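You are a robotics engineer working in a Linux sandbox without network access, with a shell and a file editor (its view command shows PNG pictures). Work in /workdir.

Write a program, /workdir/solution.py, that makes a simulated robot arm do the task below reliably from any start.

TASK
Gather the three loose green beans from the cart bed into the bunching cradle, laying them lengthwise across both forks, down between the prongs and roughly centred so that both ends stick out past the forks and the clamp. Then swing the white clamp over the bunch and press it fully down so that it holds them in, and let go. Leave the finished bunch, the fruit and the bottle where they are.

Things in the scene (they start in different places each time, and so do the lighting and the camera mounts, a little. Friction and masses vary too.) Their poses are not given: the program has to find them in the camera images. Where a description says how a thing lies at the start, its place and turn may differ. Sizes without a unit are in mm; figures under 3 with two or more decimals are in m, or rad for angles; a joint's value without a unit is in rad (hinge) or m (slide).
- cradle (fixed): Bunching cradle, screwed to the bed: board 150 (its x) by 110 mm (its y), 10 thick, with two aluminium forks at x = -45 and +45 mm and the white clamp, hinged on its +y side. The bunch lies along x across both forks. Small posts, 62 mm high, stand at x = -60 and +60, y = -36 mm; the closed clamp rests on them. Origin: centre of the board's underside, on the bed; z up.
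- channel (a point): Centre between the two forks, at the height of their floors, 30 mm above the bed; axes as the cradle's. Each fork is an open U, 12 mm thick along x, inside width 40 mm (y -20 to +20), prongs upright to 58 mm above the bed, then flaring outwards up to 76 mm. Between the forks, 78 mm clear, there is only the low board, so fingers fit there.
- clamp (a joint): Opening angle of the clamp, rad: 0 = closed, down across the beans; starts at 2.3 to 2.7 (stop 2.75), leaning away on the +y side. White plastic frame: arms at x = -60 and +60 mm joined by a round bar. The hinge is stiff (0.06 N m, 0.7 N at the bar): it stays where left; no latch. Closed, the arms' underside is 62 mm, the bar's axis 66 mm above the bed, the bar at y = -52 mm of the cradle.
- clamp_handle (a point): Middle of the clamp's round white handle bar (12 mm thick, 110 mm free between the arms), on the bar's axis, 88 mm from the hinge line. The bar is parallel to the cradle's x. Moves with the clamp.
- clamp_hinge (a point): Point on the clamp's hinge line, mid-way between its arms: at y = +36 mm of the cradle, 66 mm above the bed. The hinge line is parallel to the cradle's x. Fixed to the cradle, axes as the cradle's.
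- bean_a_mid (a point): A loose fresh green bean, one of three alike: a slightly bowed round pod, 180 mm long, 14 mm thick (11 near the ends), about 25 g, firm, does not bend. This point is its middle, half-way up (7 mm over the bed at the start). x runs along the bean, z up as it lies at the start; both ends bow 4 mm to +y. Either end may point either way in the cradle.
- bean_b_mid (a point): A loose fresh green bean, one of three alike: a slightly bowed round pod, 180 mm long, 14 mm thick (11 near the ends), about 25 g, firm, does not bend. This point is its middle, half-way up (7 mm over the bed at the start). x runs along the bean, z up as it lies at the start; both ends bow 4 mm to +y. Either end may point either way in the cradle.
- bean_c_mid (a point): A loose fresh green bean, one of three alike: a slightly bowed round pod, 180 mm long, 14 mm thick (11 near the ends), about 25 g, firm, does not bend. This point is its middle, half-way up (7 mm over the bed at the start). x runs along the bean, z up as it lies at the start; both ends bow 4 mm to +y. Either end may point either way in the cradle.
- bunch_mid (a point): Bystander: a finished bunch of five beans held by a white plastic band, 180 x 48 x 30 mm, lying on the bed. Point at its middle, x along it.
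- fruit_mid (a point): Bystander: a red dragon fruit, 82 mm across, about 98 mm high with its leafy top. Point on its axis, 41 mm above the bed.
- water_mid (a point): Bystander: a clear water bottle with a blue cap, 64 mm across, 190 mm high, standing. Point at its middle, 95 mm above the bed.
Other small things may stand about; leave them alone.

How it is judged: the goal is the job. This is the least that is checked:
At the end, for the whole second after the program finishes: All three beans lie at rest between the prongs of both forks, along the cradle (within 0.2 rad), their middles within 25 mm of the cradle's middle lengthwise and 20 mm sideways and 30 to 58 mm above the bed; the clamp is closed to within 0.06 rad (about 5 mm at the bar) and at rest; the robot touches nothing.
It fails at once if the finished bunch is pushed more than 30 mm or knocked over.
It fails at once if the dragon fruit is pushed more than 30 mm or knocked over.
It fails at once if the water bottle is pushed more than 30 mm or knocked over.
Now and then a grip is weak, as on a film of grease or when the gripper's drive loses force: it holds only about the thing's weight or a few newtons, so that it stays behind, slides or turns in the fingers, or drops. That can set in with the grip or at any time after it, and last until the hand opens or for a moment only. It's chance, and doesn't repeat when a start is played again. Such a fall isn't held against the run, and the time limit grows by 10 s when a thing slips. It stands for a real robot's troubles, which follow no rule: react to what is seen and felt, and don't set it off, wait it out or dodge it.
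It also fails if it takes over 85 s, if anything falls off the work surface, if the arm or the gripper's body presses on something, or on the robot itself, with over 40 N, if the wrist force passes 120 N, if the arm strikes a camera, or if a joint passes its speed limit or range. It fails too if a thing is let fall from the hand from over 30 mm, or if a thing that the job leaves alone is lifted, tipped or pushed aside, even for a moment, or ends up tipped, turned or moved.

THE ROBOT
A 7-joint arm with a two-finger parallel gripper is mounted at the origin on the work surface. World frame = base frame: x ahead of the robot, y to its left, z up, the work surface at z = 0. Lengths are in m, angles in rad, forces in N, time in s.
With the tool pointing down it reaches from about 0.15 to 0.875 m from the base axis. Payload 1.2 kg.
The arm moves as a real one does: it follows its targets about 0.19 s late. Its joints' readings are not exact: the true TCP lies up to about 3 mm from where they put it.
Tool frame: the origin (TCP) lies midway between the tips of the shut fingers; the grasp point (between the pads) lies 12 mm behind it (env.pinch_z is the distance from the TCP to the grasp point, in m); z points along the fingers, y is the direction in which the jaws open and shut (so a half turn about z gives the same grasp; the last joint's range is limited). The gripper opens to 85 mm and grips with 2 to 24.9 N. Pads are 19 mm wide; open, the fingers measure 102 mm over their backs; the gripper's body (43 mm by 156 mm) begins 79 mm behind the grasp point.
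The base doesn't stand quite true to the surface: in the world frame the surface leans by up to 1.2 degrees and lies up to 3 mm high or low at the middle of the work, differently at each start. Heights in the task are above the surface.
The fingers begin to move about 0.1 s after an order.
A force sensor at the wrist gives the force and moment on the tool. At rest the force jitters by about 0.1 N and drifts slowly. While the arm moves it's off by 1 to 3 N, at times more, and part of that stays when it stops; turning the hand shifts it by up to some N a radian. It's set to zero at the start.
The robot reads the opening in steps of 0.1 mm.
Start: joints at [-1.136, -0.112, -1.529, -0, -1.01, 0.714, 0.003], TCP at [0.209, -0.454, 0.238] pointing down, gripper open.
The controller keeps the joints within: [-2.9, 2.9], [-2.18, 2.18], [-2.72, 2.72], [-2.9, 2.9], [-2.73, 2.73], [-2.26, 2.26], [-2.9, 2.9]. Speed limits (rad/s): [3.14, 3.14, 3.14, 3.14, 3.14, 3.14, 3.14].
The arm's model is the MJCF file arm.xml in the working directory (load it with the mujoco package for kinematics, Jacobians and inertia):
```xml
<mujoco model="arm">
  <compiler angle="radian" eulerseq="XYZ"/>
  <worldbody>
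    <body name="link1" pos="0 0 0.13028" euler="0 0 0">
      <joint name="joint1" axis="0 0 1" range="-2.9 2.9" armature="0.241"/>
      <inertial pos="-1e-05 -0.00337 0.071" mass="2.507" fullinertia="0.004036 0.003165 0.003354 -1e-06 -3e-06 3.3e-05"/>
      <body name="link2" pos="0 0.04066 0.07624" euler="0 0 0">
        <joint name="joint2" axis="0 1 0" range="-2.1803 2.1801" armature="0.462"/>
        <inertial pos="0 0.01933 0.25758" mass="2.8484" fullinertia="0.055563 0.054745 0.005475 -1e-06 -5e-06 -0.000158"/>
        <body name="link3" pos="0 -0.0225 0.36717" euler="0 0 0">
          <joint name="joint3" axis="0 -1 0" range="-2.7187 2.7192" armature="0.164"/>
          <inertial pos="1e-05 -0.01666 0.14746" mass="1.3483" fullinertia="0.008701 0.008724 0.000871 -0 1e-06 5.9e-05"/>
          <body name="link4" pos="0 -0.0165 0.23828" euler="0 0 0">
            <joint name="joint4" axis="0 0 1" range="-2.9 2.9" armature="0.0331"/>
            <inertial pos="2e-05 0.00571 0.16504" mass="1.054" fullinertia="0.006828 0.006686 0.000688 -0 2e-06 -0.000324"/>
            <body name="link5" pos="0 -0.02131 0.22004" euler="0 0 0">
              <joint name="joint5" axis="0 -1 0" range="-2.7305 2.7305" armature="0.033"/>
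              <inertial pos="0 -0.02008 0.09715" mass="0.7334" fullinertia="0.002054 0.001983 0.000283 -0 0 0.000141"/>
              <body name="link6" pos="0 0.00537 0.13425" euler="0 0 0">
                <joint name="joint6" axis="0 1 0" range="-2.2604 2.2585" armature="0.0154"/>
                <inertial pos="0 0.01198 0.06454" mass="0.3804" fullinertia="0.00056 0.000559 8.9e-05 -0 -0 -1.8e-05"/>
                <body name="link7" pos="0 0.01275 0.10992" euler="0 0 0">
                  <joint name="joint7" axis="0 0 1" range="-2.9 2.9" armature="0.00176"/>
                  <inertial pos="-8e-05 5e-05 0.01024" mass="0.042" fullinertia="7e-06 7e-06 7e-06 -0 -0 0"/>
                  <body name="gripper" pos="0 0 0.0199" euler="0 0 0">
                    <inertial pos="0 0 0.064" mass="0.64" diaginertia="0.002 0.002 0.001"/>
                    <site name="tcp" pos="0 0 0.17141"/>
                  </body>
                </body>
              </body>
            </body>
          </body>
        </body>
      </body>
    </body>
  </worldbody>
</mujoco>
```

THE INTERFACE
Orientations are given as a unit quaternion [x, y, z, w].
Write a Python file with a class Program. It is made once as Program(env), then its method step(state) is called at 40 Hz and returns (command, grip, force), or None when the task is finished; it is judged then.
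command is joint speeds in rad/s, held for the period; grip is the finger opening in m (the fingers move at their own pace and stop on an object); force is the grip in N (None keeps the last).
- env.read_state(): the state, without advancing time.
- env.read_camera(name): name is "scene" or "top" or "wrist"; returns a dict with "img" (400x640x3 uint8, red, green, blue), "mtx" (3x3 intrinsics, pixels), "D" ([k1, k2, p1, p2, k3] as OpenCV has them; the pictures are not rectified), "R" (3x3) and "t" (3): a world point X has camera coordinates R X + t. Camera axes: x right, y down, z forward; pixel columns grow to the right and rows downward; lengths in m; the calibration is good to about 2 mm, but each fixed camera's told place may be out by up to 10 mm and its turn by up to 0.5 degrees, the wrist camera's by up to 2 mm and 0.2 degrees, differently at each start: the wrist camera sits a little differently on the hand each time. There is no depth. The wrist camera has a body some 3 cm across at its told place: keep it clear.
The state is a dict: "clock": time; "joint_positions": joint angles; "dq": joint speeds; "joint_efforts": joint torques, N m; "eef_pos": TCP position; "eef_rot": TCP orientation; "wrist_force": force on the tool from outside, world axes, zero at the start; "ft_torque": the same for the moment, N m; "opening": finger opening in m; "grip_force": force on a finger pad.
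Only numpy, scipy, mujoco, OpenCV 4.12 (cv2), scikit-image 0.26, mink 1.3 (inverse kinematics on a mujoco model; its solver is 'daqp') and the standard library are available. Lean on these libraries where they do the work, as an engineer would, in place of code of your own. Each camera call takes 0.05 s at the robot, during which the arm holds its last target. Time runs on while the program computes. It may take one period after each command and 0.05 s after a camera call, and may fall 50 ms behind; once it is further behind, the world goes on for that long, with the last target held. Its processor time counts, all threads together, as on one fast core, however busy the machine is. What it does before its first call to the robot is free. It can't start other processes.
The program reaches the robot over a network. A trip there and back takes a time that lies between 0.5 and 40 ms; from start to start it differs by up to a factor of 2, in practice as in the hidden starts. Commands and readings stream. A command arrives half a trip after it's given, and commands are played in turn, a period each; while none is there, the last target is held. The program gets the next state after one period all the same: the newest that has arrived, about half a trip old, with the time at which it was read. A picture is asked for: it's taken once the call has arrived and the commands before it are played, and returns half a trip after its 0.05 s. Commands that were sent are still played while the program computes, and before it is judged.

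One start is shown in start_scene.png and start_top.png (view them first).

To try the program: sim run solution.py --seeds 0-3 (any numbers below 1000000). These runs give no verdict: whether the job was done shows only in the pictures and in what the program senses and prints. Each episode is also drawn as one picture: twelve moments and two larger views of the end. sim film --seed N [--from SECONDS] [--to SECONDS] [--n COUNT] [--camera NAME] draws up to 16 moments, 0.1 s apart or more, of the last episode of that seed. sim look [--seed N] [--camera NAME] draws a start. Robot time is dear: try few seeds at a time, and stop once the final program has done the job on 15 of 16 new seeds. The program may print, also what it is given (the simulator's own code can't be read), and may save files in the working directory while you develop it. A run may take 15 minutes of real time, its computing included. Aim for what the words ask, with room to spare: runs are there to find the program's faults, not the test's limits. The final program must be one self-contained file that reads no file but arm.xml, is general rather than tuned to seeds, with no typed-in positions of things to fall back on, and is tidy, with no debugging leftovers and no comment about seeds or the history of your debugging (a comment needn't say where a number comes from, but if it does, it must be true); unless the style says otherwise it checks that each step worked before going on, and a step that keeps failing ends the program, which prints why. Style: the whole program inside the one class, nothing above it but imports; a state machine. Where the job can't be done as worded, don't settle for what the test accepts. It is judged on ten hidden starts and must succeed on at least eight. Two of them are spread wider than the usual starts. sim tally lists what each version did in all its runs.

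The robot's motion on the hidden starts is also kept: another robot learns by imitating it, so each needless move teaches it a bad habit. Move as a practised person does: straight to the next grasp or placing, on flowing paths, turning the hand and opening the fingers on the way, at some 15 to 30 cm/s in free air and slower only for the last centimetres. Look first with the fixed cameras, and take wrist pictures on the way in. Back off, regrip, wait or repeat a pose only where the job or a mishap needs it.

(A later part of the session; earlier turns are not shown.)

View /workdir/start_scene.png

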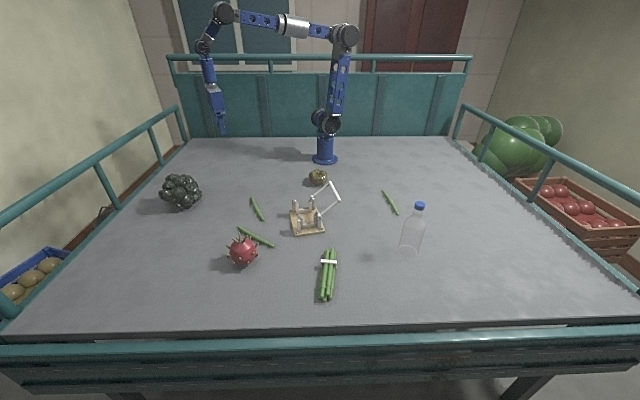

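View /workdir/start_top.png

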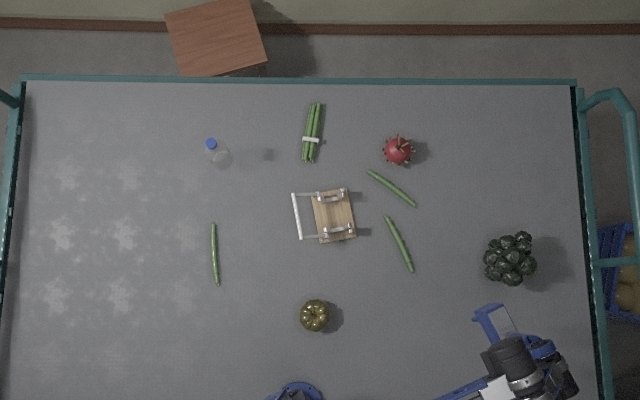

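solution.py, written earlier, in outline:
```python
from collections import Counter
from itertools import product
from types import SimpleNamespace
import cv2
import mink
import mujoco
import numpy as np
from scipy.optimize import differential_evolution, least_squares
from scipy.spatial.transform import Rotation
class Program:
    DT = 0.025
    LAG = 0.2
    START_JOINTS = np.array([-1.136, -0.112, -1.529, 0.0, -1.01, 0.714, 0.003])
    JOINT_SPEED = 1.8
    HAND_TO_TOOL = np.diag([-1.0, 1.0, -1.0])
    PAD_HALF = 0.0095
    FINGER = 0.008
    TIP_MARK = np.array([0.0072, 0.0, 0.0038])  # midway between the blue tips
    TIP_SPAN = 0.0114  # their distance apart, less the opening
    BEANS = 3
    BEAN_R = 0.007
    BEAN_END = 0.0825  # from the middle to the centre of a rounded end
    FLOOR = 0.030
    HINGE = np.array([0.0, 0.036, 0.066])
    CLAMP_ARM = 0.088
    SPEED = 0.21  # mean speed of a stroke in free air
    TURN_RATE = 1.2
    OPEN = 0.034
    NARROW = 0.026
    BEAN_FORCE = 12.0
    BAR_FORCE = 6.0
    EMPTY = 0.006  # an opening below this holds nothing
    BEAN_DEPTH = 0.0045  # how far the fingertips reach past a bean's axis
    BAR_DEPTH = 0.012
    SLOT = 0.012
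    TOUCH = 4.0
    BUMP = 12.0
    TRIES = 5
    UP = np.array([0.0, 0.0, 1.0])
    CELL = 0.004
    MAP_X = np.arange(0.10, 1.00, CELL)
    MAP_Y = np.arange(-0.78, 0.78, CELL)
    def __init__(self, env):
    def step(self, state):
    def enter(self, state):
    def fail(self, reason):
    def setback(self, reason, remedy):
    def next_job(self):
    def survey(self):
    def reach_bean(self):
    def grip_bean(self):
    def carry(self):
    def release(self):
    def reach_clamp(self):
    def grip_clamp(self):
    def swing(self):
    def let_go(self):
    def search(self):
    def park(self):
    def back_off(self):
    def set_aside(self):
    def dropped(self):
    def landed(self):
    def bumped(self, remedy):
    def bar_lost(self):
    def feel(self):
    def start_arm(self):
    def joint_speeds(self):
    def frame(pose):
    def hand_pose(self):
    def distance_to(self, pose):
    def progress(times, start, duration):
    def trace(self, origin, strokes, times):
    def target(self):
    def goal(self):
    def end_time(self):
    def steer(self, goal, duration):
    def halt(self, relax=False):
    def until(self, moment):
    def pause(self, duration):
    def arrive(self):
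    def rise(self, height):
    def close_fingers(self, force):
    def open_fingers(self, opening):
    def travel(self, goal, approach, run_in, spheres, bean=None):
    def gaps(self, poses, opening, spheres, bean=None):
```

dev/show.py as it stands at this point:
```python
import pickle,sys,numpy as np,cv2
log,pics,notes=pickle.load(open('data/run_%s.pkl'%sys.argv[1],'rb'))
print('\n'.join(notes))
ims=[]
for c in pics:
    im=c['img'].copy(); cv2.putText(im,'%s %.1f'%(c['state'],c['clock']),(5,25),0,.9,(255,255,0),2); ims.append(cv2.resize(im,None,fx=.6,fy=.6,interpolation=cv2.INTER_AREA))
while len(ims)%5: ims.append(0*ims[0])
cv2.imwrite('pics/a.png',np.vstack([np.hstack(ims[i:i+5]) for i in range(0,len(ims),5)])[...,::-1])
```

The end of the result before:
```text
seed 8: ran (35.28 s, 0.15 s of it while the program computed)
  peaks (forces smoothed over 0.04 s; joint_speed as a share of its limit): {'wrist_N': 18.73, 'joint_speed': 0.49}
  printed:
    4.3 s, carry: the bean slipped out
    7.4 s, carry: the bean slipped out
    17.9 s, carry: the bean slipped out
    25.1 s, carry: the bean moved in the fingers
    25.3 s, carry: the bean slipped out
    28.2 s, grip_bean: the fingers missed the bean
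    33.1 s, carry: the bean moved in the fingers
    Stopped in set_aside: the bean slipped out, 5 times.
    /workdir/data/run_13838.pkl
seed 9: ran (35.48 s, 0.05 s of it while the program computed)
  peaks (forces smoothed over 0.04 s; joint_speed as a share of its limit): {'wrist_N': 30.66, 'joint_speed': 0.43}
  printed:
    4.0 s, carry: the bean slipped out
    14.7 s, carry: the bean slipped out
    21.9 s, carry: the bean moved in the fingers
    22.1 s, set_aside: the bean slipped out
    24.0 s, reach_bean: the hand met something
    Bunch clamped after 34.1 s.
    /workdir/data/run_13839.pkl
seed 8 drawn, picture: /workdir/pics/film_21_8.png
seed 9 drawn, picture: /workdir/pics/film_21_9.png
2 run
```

```bash
cd /workdir; python dev/show.py 13838 | cut -c1-150; cp pics/a.png pics/c.png; echo; python dev/show.py 13839 | tail -n +20| cut -c1-150
```

View /workdir/pics/c.png

View /workdir/pics/a.png

```text
0.00 -> reach_bean err [-2.5  2.  -5.1] F [0. 0. 0.] op 84.6
0.00   grasp [ 0.     -1.3744  0.    ]
1.93   bean True [ 0.5081 -0.3065  0.0064 -1.3939  0.0003  0.0036] z 0.105
2.39   bean True [ 0.5076 -0.3069  0.0074 -1.3932 -0.0006  0.0035] z 0.053
2.91 -> grip_bean err [-0.3 -0.3  2.7] F [-1.   0.7 -0.5] op 26.0
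3.21 -> carry err [-0.5  0.4 -0.8] F [-0.3  0.8  1.1] op 13.6
3.21   stance [0.     0.2283 0.    ]
3.83 FAULT [-0.1202 -0.2978  0.0511]
4.31 -> search err [ -5.  -63.9  -8.7] F [ 1.2 -1.4 -0.2] op 4.1
5.08 -> reach_bean err [ 0.3  0.  -2.7] F [ 0.8 -0.2 -0.1] op 20.0
5.08   grasp [ 0.     -0.9817  0.    ]
5.93   bean True [ 0.5189 -0.2343  0.0173 -0.9891  0.0003 -0.0005] z 0.111
6.38   bean True [ 0.5189 -0.2344  0.0182 -0.9915  0.0015 -0.0004] z 0.055
6.89 -> grip_bean err [-0.   0.1  2.9] F [0.  0.  0.5] op 26.0
7.19 -> carry err [-0.6  0.4 -0.9] F [0.2 0.2 0. ] op 11.2
7.19   stance [0.     0.2283 0.    ]
7.44 -> search err [ -0.8  -5.8 -20.8] F [-0.7 -0.5  4.8] op 4.4
8.52 -> reach_bean err [ 0.   0.3 -2.6] F [-0.1  0.2 -0.3] op 20.0
8.52   grasp [ 0.     -0.9817  0.    ]
8.98   bean True [ 0.5188 -0.2338  0.0176 -0.9895  0.0004 -0.0002] z 0.13
9.46   bean True [ 0.5188 -0.234   0.0186 -0.9907  0.001  -0.0002] z 0.054
9.97 -> grip_bean err [ 0.  -0.4  2.3] F [ 0.2 -0.2 -0.3] op 26.0
10.28 -> carry err [-1.   0.4 -1.2] F [0.5 0.5 0.5] op 11.2
10.28   stance [0.     0.2283 0.    ]
11.62   cradle 1 [ 0.5611  0.0304 -0.0005  0.204 ] at [-0.0255 -0.0524  0.1082]
11.62   held False [ 0.0009  0.      0.0057  0.     -0.0014 -0.0002] [ 0.0016  0.0003 -0.0053 -0.0026  0.0007  0.0002]
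12.17   cradle 2 [ 0.5609  0.0297 -0.0002  0.1988] at [0.0009 0.0108 0.1008]
12.17   held False [ 0.0016  0.0003 -0.0053 -0.0026  0.0007  0.0002] [ 0.0017  0.0004 -0.0059 -0.0021  0.0037  0.0001]
12.79 -> release err [-1.1  0.2  2.3] F [3.2 0.4 0.2] op 10.9
12.99 -> reach_bean err [-0.3  0.3 -0.3] F [ 2.9  0.5 -0.3] op 13.9
12.99   grasp [0.     0.3272 0.    ]
13.59   laid True 0.0119
14.47   bean True [ 0.4376 -0.1847  0.0087  0.4247  0.0003 -0.0037] z 0.097
14.93   bean True [ 0.4376 -0.1846  0.0084  0.4241  0.0004 -0.0037] z 0.052
15.47 -> grip_bean err [0.1 0.3 2.5] F [3.1 1.4 0.5] op 26.0
15.78 -> carry err [-0.7  0.4 -1. ] F [3.3 0.9 0.9] op 13.6
15.78   stance [0.     0.1988 0.    ]
17.05   cradle 3 [ 0.5612  0.0296 -0.0003  0.1969] at [-0.0382 -0.0517  0.1103]
17.05   held False [ 0.0005  0.      0.0055  0.     -0.0006 -0.0037] [ 0.0004  0.0002  0.0046 -0.0029  0.001  -0.0037]
17.45 FAULT [-0.0052 -0.0138  0.099 ]
17.93 -> search err [ 0.5 -0.4  9.4] F [ 2.1 -0.2  0.2] op 4.1
19.12   laid True 0.0119
19.12 -> reach_bean err [-0.6  0.9 -2.5] F [2.6 0.4 0.3] op 20.0
19.12   grasp [0.    1.309 0.   ]
21.52   bean True [0.3779 0.4677 0.0075 1.2837 0.0003 0.0038] z 0.096
21.98   bean True [0.3778 0.4673 0.0074 1.2829 0.0005 0.0038] z 0.052
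22.50 -> grip_bean err [-0.2  0.1  2.8] F [ 3.8  3.2 -0.9] op 26.0
22.80 -> carry err [-0.3 -0.3 -0.9] F [3.4 2.5 1. ] op 13.6
22.80   stance [0.     0.1969 0.    ]
24.85 FAULT [-0.0209  0.09    0.1313]
25.10   cradle 4 [ 0.5613  0.0292 -0.0004  0.197 ] at [-0.0098  0.0373  0.1361]
25.10   held True [ 0.0004  0.      0.0054  0.     -0.0001  0.0038] [-0.0307 -0.      0.0003 -0.003  -0.1223  0.0043]
25.10 -> carry err [-12.9  26.3  11.5] F [ 5.   0.5 -0.3] op 20.3
25.10   stance [-0.007  0.197  0.   ]
25.32 -> search err [-9.7  2.7  2.7] F [ 3.8  1.1 -0.5] op 4.1
26.00 -> reach_bean err [ 0.   0.  -2.6] F [3.  0.6 0.3] op 33.9
26.00   grasp [0.     0.9517 0.    ]
26.89   bean True [0.5573 0.0847 0.041  0.9789 0.3454 0.0019] z 0.138
27.36   bean True [0.5584 0.0874 0.0397 0.9896 0.4381 0.0013] z 0.09
27.88 -> grip_bean err [-1.  -0.5  2.3] F [ 2.8  2.3 -0.2] op 26.0
28.23 -> search err [-1.7  2.6  1. ] F [0.8 2.9 2.6] op 4.7
29.32 -> reach_bean err [-0.3  1.4 -2.6] F [ 3.8  2.6 -1.2] op 20.0
29.32   grasp [0.     0.9809 0.    ]
30.43   bean True [ 0.5532  0.0791  0.0293  0.9622 -0.1621  0.0008] z 0.136
30.87   bean True [0.5555 0.0827 0.0284 0.967  0.028  0.0005] z 0.089
31.53 -> grip_bean err [-1.7 -1.4  1.5] F [ 4.3  2.5 -0.1] op 26.0
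31.83 -> carry err [ 0.5 -0.7  1. ] F [ 3.5  2.2 -0.4] op 13.5
31.83   stance [0.    0.197 0.   ]
33.09   cradle 5 [ 0.5615  0.0291 -0.      0.1966] at [-0.022   0.0076  0.1118]
33.09   held True [0.0002 0.     0.0035 0.     0.0018 0.0005] [ 0.0136 -0.0001  0.0352 -0.0091 -1.143   0.0005]
33.09 -> carry err [-18.9   1.7  -7. ] F [1.7 2.  1.3] op 13.6
33.09   stance None
33.09 -> set_aside err [-18.9   1.7  -7. ] F [1.7 2.  1.3] op 13.6
33.94 -> failed err [-0.9 48.3 12.3] F [ 3.2  1.1 -1.6] op 4.8

9.33   held False [-0.0001  0.0004  0.003  -0.0014  0.0025 -0.0037] [-0.      0.0004  0.0004 -0.0036  0.0053 -0.0035]
9.94 -> release err [-1.  -1.3  2.3] F [-0.6  1.  -0.5] op 13.6
10.12 -> reach_bean err [-0.5 -0.3 -0.1] F [-0.8  1.1 -0.1] op 16.0
10.12   grasp [0.     0.2618 0.    ]
10.72   laid True 0.0113
11.49   bean True [ 0.4897 -0.236   0.0091  0.2544  0.0005  0.0038] z 0.095
11.95   bean True [ 0.4898 -0.2359  0.0092  0.2539  0.0006  0.0038] z 0.051
12.46 -> grip_bean err [0.1 0.2 2.7] F [-1.   1.8  0.1] op 26.0
12.73 -> carry err [-0.9  0.6 -1.1] F [-0.5  1.   1. ] op 13.6
12.73   stance [0.     0.1931 0.    ]
13.93   cradle 3 [ 0.6529 -0.0743 -0.0009  0.1926] at [-0.0475 -0.0419  0.1097]
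13.93   held False [ 0.0008  0.      0.0056  0.     -0.0014  0.0038] [0.0006 0.0002 0.0043 0.0016 0.0008 0.0039]
14.28 FAULT [-0.0075 -0.0167  0.0991]
14.73 -> search err [-0.3 -1.9 12.3] F [-0.4  1.9 -0.9] op 4.8
15.91   laid True 0.0113
15.91 -> reach_bean err [-0.7  0.6 -2.6] F [-0.6  1.  -0.4] op 20.0
15.91   grasp [0.     1.5053 0.    ]
18.29   bean True [ 0.5646  0.3966  0.0033  1.5212  0.0002 -0.0037] z 0.095
18.74   bean True [ 0.5645  0.3962  0.0031  1.5201  0.0005 -0.0038] z 0.048
19.25 -> grip_bean err [-0.6 -0.5  2.3] F [-2.6  0.3 -0.7] op 26.0
19.52 -> carry err [-0.8 -0.5 -0.8] F [-1.9  1.   1. ] op 13.6
19.52   stance [0.     0.1926 0.    ]
21.62 FAULT [-0.0025  0.0869  0.1381]
21.88   cradle 4 [ 0.6526 -0.0745 -0.0014  0.1914] at [-0.0025  0.0346  0.1388]
21.88   held True [ 0.0005  0.      0.0053  0.     -0.0014 -0.0038] [ 0.0291 -0.0002  0.0469 -0.0064 -0.9956 -0.0042]
21.88 -> carry err [-7.  23.5 14.4] F [-0.1  2.3  0.4] op 20.9
21.88   stance None
21.88 -> set_aside err [-7.  23.5 14.4] F [-0.1  2.3  0.4] op 20.9
22.08 -> search err [3.6 4.9 3.1] F [-0.9  1.  -0.2] op 4.1
22.73 -> reach_bean err [ 0.3  0.6 -2.5] F [-1.1  1.  -0.4] op 33.9
22.73   grasp [0.024  0.7293 0.2   ]
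23.47   bean True [ 0.619  -0.0693  0.0247  0.8621 -0.2797 -0.0003] z 0.143
23.90   bean True [ 0.6195 -0.0701  0.0297  0.869  -0.2997 -0.0005] z 0.094
24.00 -> search err [0. 0. 0.] F [-3.9 -3.9 39.6] op 33.9
24.88 -> reach_bean err [-0.2  0.1 -2.9] F [-1.3  1.9 -0.6] op 33.9
24.88   grasp [ 0.024   0.9044 -0.4   ]
25.31   bean True [ 0.6192 -0.0727  0.0361  0.9065  0.1709 -0.0014] z 0.139
25.78   bean True [ 0.6185 -0.0738  0.0402  0.9037  0.0836 -0.0015] z 0.078
26.57 -> grip_bean err [ 4.1 -4.   3.5] F [-1.2  0.   4. ] op 26.0
26.82 -> carry err [ 7.1 -4.   3.8] F [ 0.9 -1.3  6.8] op 15.3
26.82   stance [0.     0.1914 0.    ]
27.67   cradle 5 [ 0.6529 -0.0747 -0.0011  0.19  ] at [0.0019 0.013  0.1223]
27.67   held False [-0.0243  0.      0.0072  0.      0.4065 -0.0015] [-0.0232  0.001   0.0071 -0.0388  0.4075 -0.0015]
28.62 -> release err [-1.1 -0.3  2.1] F [-0.7  0.8 -0.7] op 14.1
28.80 -> reach_clamp err [-0.8 -0.2 -0.5] F [-0.8  1.3  0.4] op 16.6
28.80   bar [0.   0.19 0.  ]
29.43   laid True 0.0113
29.81   clamp 2.65 2.75
30.49 -> grip_clamp err [-0.2 -1.7  1.8] F [-0.4  1.3 -0.2] op 40.0
30.89 -> swing err [ 1.2 -4.8 -0.9] F [-0.3 -2.9 -1.7] op 10.9
31.29 FAULT [0.0001 0.1104 0.09  ]
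32.97 -> let_go err [-0.4  0.3  4.7] F [-1.7  1.9  7.5] op 11.8
34.09   clamp 0.00 0.00
34.09 -> done err [-0.1 -0.4 -2.7] F [-0.6  1.1 -0.1] op 20.0
```

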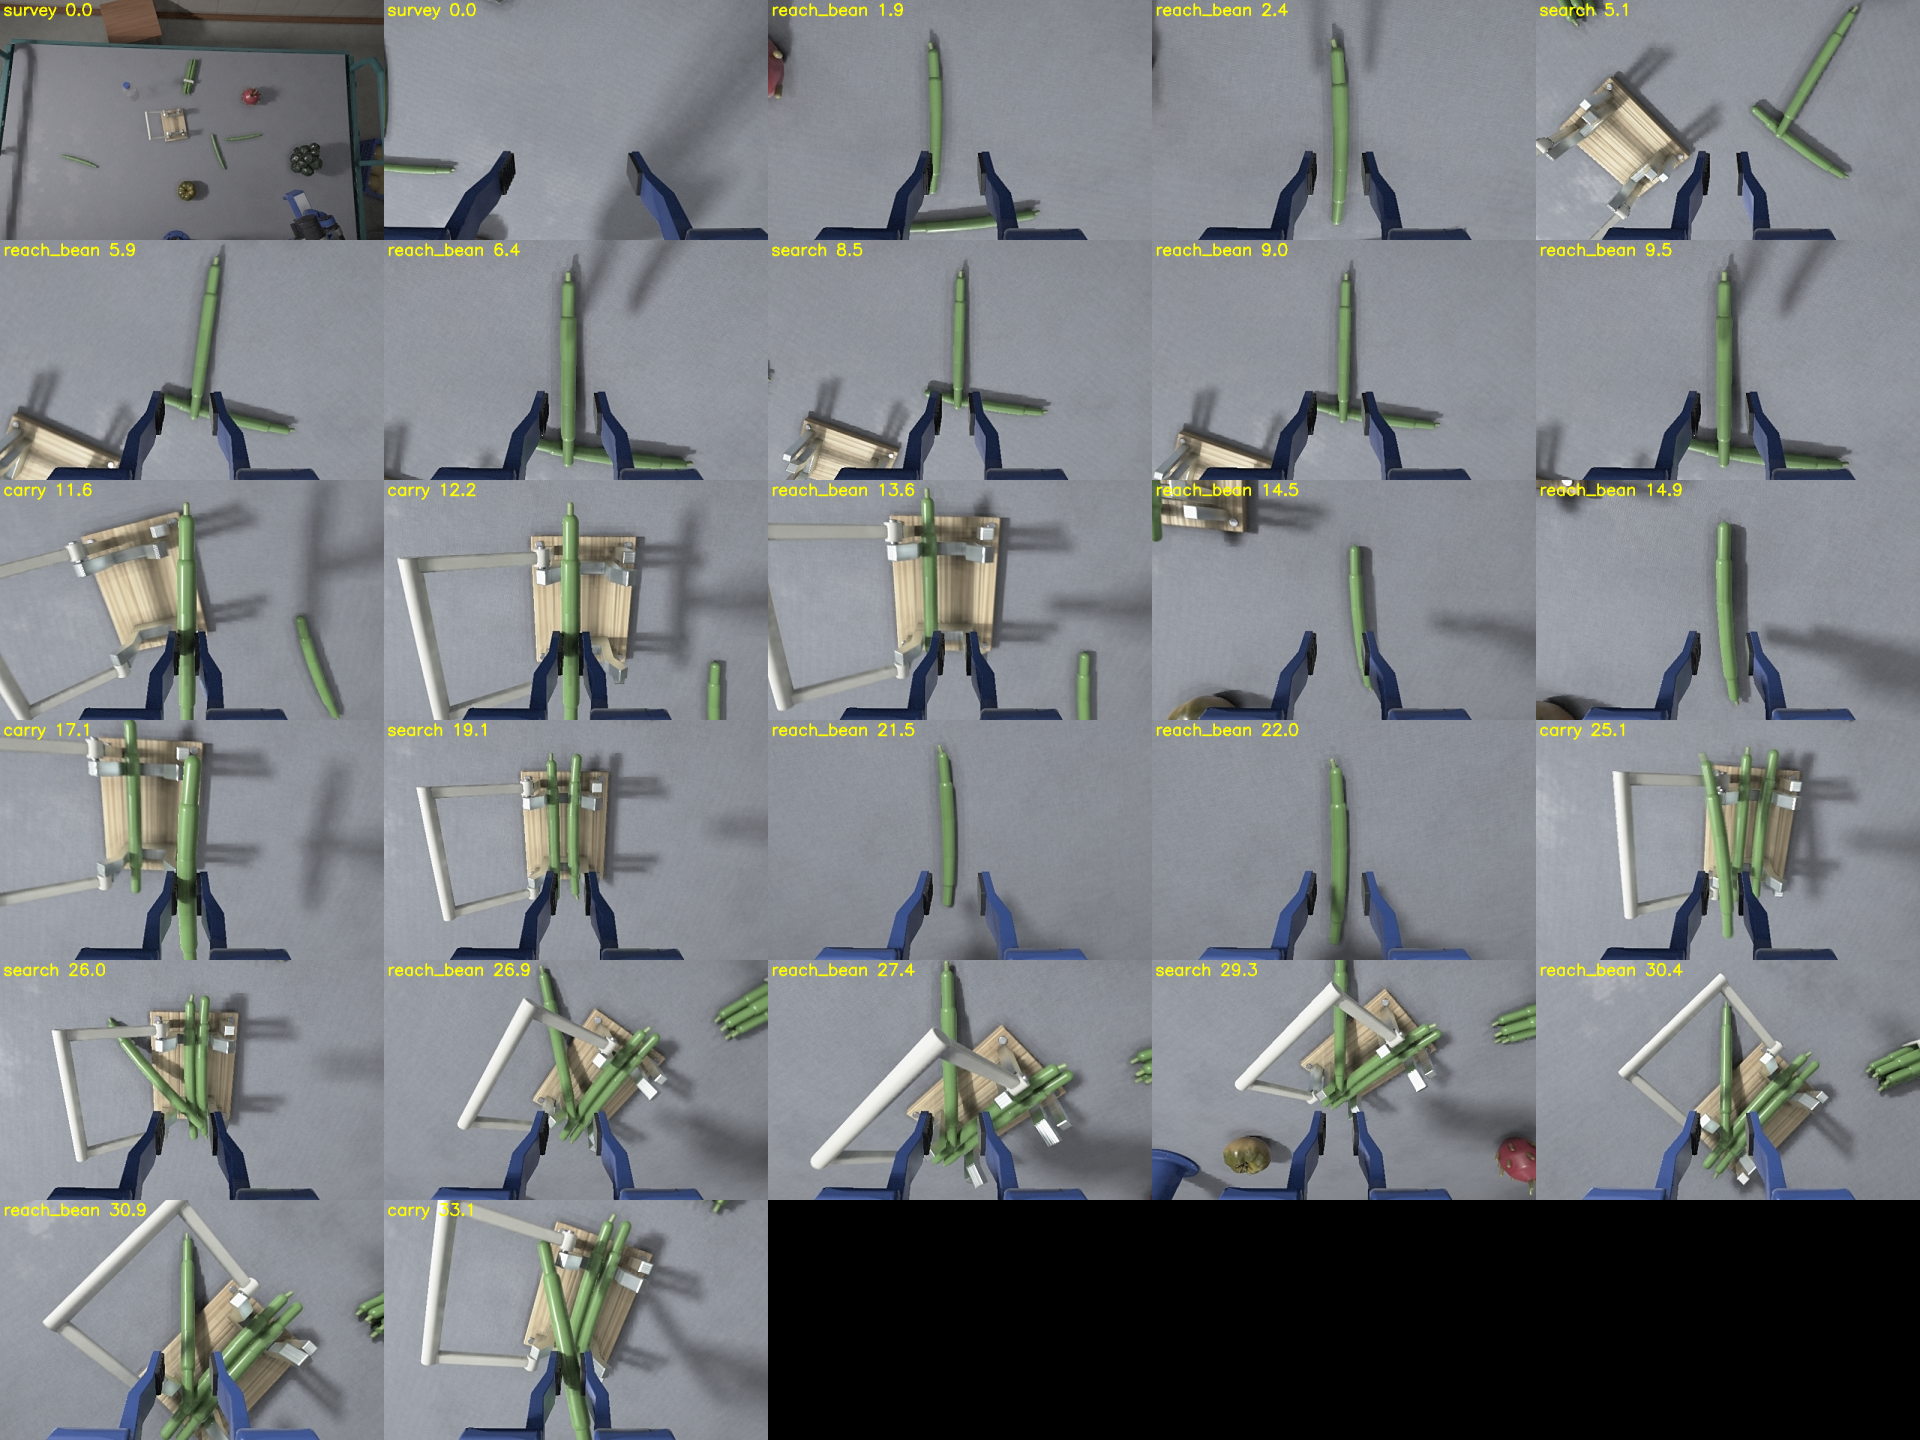

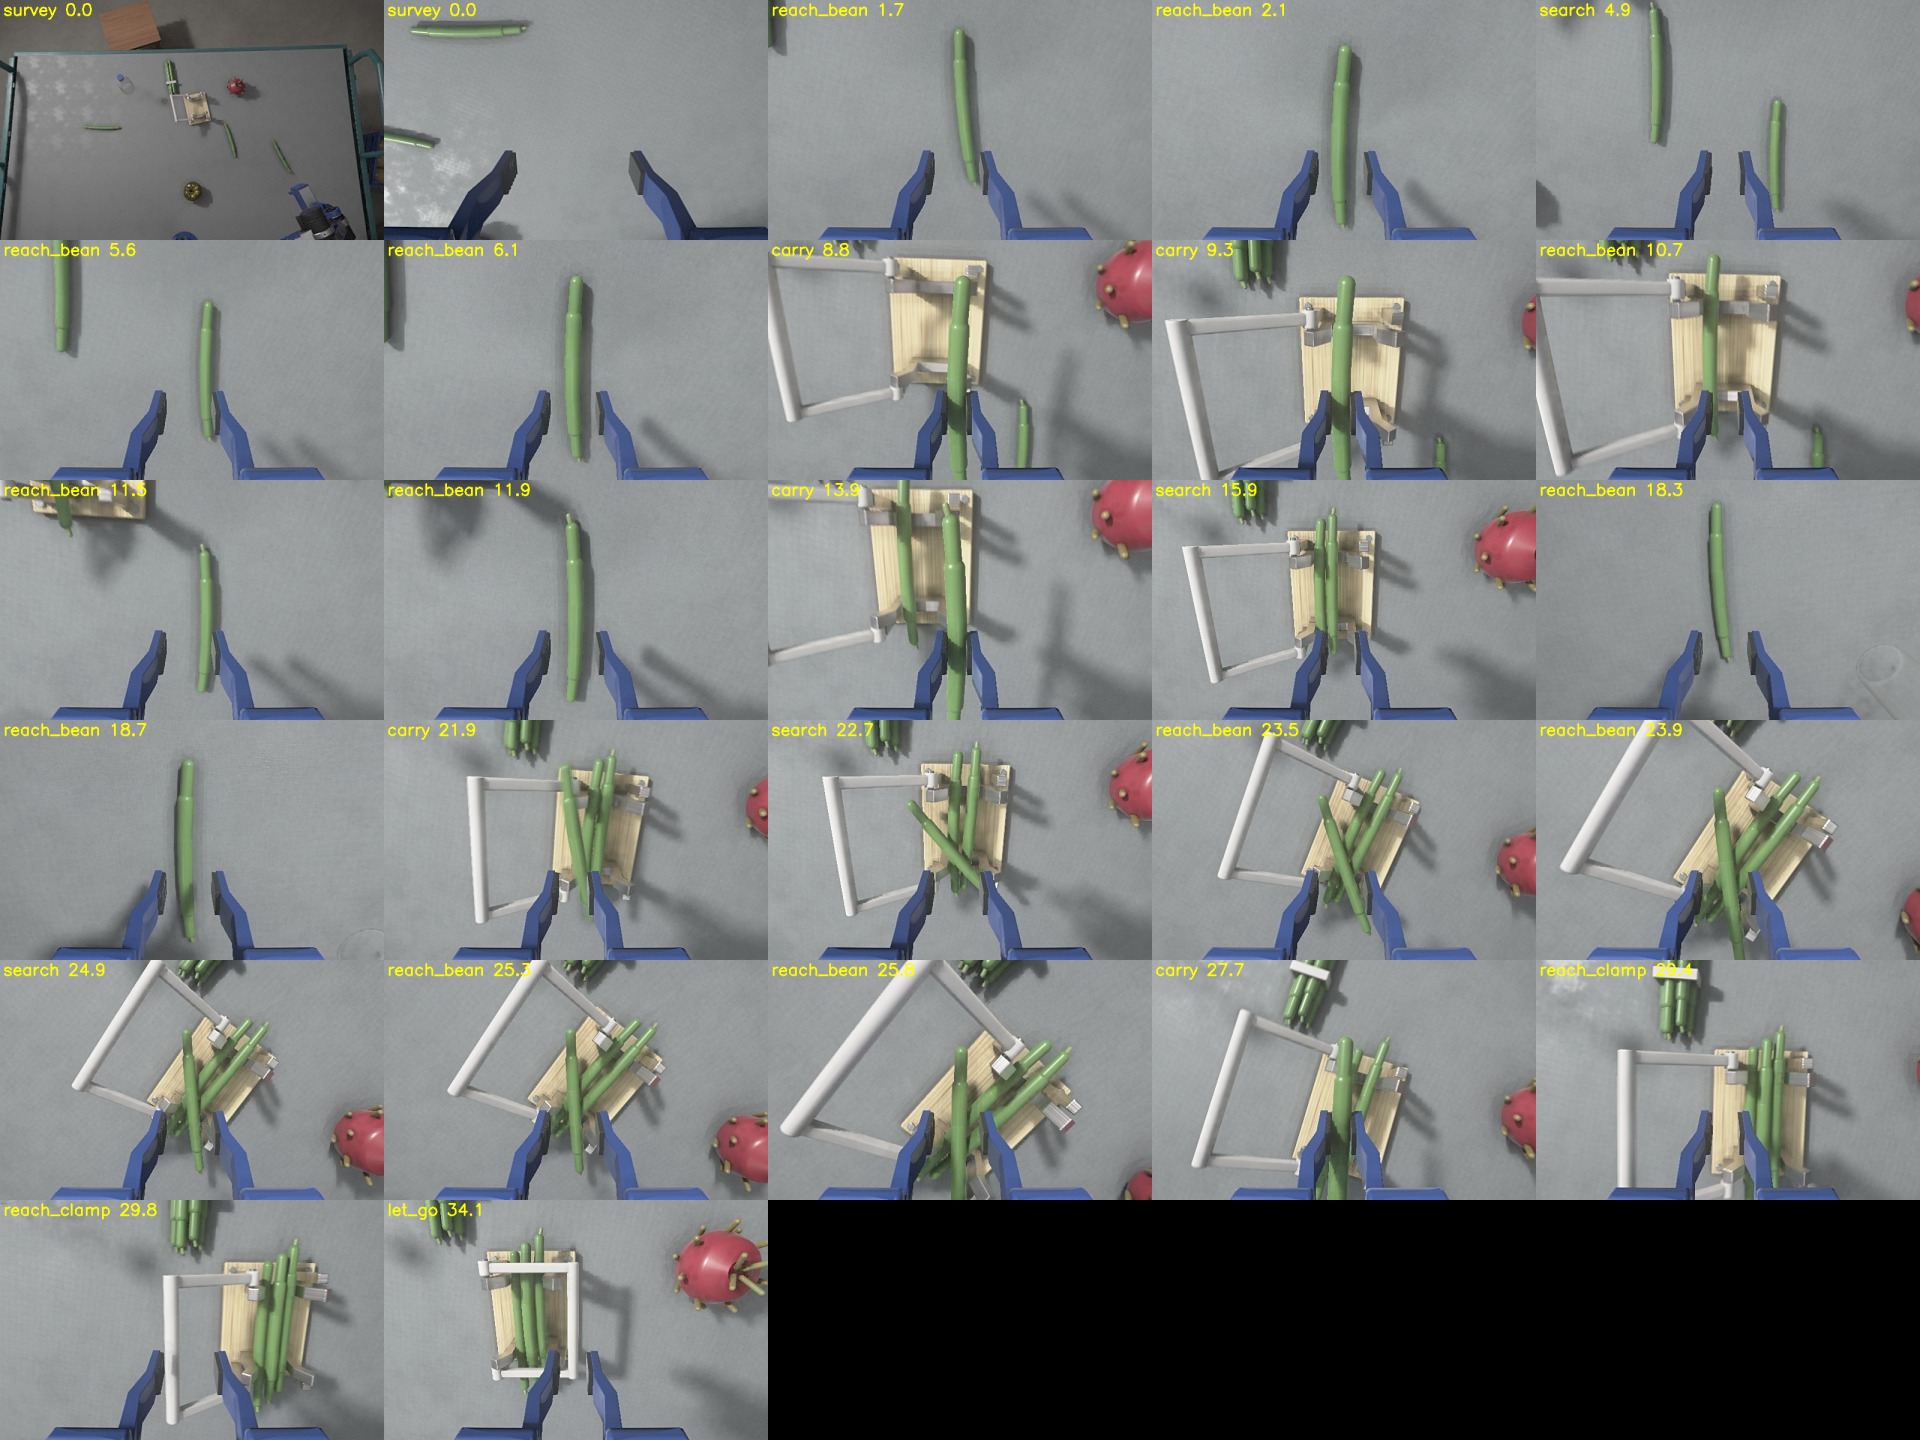

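```bash
cd /workdir; cat > dev/bar.py <<'E'
import pickle,sys,numpy as np,cv2
sys.path.insert(0,'.')
from solution import Program
np.set_printoptions(precision=4,suppress=True,linewidth=200)
ims=[]
for r in sys.argv[1:]:
    log,pics,notes=pickle.load(open('data/run_%s.pkl'%r,'rb'))
    d={}
    class E:
        def read_camera(s,n): return d[n]
    p=Program(E()); d['top'],d['wrist']=pics[:2]; p.step(log[0])
    c=[c for c in pics if c['state']=='reach_clamp'][-1]; d['wrist']=c; v=p.look('wrist')
    k=[i for i,l in enumerate(log) if l['state']=='swing'][0]; l=log[k-1]; p.cradle=l['cradle']; a=l['clamp']
    print(r,a,'eye',p.cradle_coordinates(v.eye),'bar',p.bar_centre(a),'hand',p.cradle_coordinates(log[k-12]['eef_pos']),p.cradle_coordinates(log[k+3]['eef_pos']),log[k+3]['opening'])
    A=np.arange(2.2,2.76,.05); print(p.bar_score(v,p.cradle,A).round(2))
    im=cv2.resize(c['img'],None,fx=1.5,fy=1.5)
    P=p.cradle_points(p.cradle,np.r_[p.bar_centre(a)+np.outer(np.linspace(-.06,.06,7),[1,0,0]),p.HINGE+np.outer([-.06,.06],[1,0,0])])
    for u,w in np.c_[p.project(v,P)]: cv2.circle(im,(int(u*1.5+.25),int(w*1.5+.25)),3,(255,0,0),-1)
    ims.append(im[:,250:850])
    print(' swing end', [(round(l['clamp'],2),round(l['wrist_force'][2],1)) for l in log if l['state']=='swing'][-30::3], [round(l['wrist_force'][2],1) for l in log if l['state']=='let_go'][:8])
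cv2.imwrite('pics/a.png',np.vstack([np.hstack(ims[:3]),np.hstack(ims[3:6])])[...,::-1])
E
python dev/bar.py 5184 6389 6386 6390 6388 13839 | sed 's/np.float64//g'
```

View /workdir/pics/a.png

```text
5184 2.4 eye [0.0823 0.0831 0.2975] bar [0.     0.1009 0.1254] hand [-0.0001  0.1011  0.1141] [-0.      0.0972  0.1126] 0.011786000000000001
[-0.08 -0.1   0.47  0.71  0.78  0.52 -0.06 -0.04 -0.1  -0.1  -0.1  -0.1 ]
 swing end [((0.04), (1.1)), ((0.03), (1.2)), ((0.01), (1.2)), ((-0.0), (0.7)), ((-0.02), (1.5)), ((-0.03), (1.3)), ((-0.05), (1.0)), ((-0.06), (1.5)), ((-0.08), (0.9)), ((-0.09), (0.8))] [(5.3), (4.7), (6.6), (7.6), (7.9), (8.0), (-0.1), (-1.4)]
6389 2.45 eye [0.0834 0.0862 0.2955] bar [0.     0.1038 0.1221] hand [-0.0001  0.1041  0.1109] [0.0001 0.1003 0.1095] 0.011786000000000001
[-0.08 -0.1  -0.1   0.57  0.77  0.8   0.51 -0.04 -0.03 -0.07 -0.1  -0.1 ]
 swing end [((-0.0), (1.6)), ((-0.02), (1.6)), ((-0.03), (1.1)), ((-0.05), (1.1)), ((-0.06), (1.0)), ((-0.08), (0.7)), ((-0.09), (0.7)), ((-0.11), (0.7)), ((-0.12), (1.0)), ((-0.14), (1.3))] [(4.7), (5.7), (6.8), (7.9), (7.9), (7.8), (1.6), (0.9)]
6386 2.38 eye [0.079  0.0908 0.3006] bar [0.     0.0997 0.1267] hand [0.0017 0.0985 0.1151] [0.0001 0.0973 0.114 ] 0.011786000000000001
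[-0.1  -0.1  -0.05  0.78  0.84  0.59  0.01 -0.07 -0.1  -0.1  -0.1  -0.1 ]
 swing end [((0.14), (-0.1)), ((0.09), (0.1)), ((0.06), (0.4)), ((0.03), (0.8)), ((0.01), (2.1)), ((-0.01), (1.8)), ((-0.02), (1.3)), ((-0.04), (1.2)), ((-0.05), (1.3)), ((-0.07), (0.9))] [(4.0), (5.9), (7.4), (7.6), (7.7), (7.8), (0.1), (-1.5)]
6390 2.33 eye [0.0815 0.0807 0.3076] bar [0.     0.0966 0.1298] hand [-0.      0.0947  0.1183] [0.0001 0.0955 0.1175] 0.011786000000000001
[-0.1  -0.04  0.83  0.89  0.75 -0.1  -0.1  -0.1  -0.1  -0.1  -0.1  -0.04]
 swing end [((0.12), (0.6)), ((0.08), (1.4)), ((0.05), (1.8)), ((0.02), (1.7)), ((0.0), (1.3)), ((-0.01), (0.9)), ((-0.03), (0.8)), ((-0.04), (1.5)), ((-0.06), (1.3)), ((-0.07), (0.4))] [(5.7), (7.2), (8.0), (8.9), (8.7), (8.9), (1.2), (0.4)]
6388 2.44 eye [0.0855 0.0862 0.2986] bar [0.     0.1032 0.1228] hand [0.0008 0.1026 0.1114] [0.0003 0.0997 0.1096] 0.011786000000000001
[-0.09 -0.1  -0.1   0.5   0.8   0.84  0.62  0.03 -0.03 -0.1  -0.1  -0.1 ]
 swing end [((0.08), (1.5)), ((0.05), (0.5)), ((0.02), (1.2)), ((0.0), (1.7)), ((-0.01), (1.1)), ((-0.03), (1.0)), ((-0.04), (1.5)), ((-0.06), (1.3)), ((-0.07), (1.7)), ((-0.09), (1.5))] [(5.6), (6.6), (7.9), (9.6), (9.7), (9.6), (1.0), (0.1)]
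13839 2.75 eye [0.0766 0.0977 0.2868] bar [0.     0.1173 0.0996] hand [-0.      0.1164  0.0881] [0.0003 0.1127 0.0862] 0.010934000000000001
[-0.   -0.01  0.03 -0.02 -0.09 -0.1  -0.1   0.15  0.49  0.64  0.62  0.75]
 swing end [((0.52), (1.2)), ((0.39), (1.3)), ((0.28), (0.8)), ((0.2), (1.1)), ((0.14), (0.1)), ((0.09), (0.9)), ((0.06), (-0.6)), ((0.03), (0.2)), ((0.01), (0.1)), ((-0.01), (1.1))] [(7.5), (5.0), (7.7), (9.0), (9.3), (9.1), (-0.3), (-0.6)]
```

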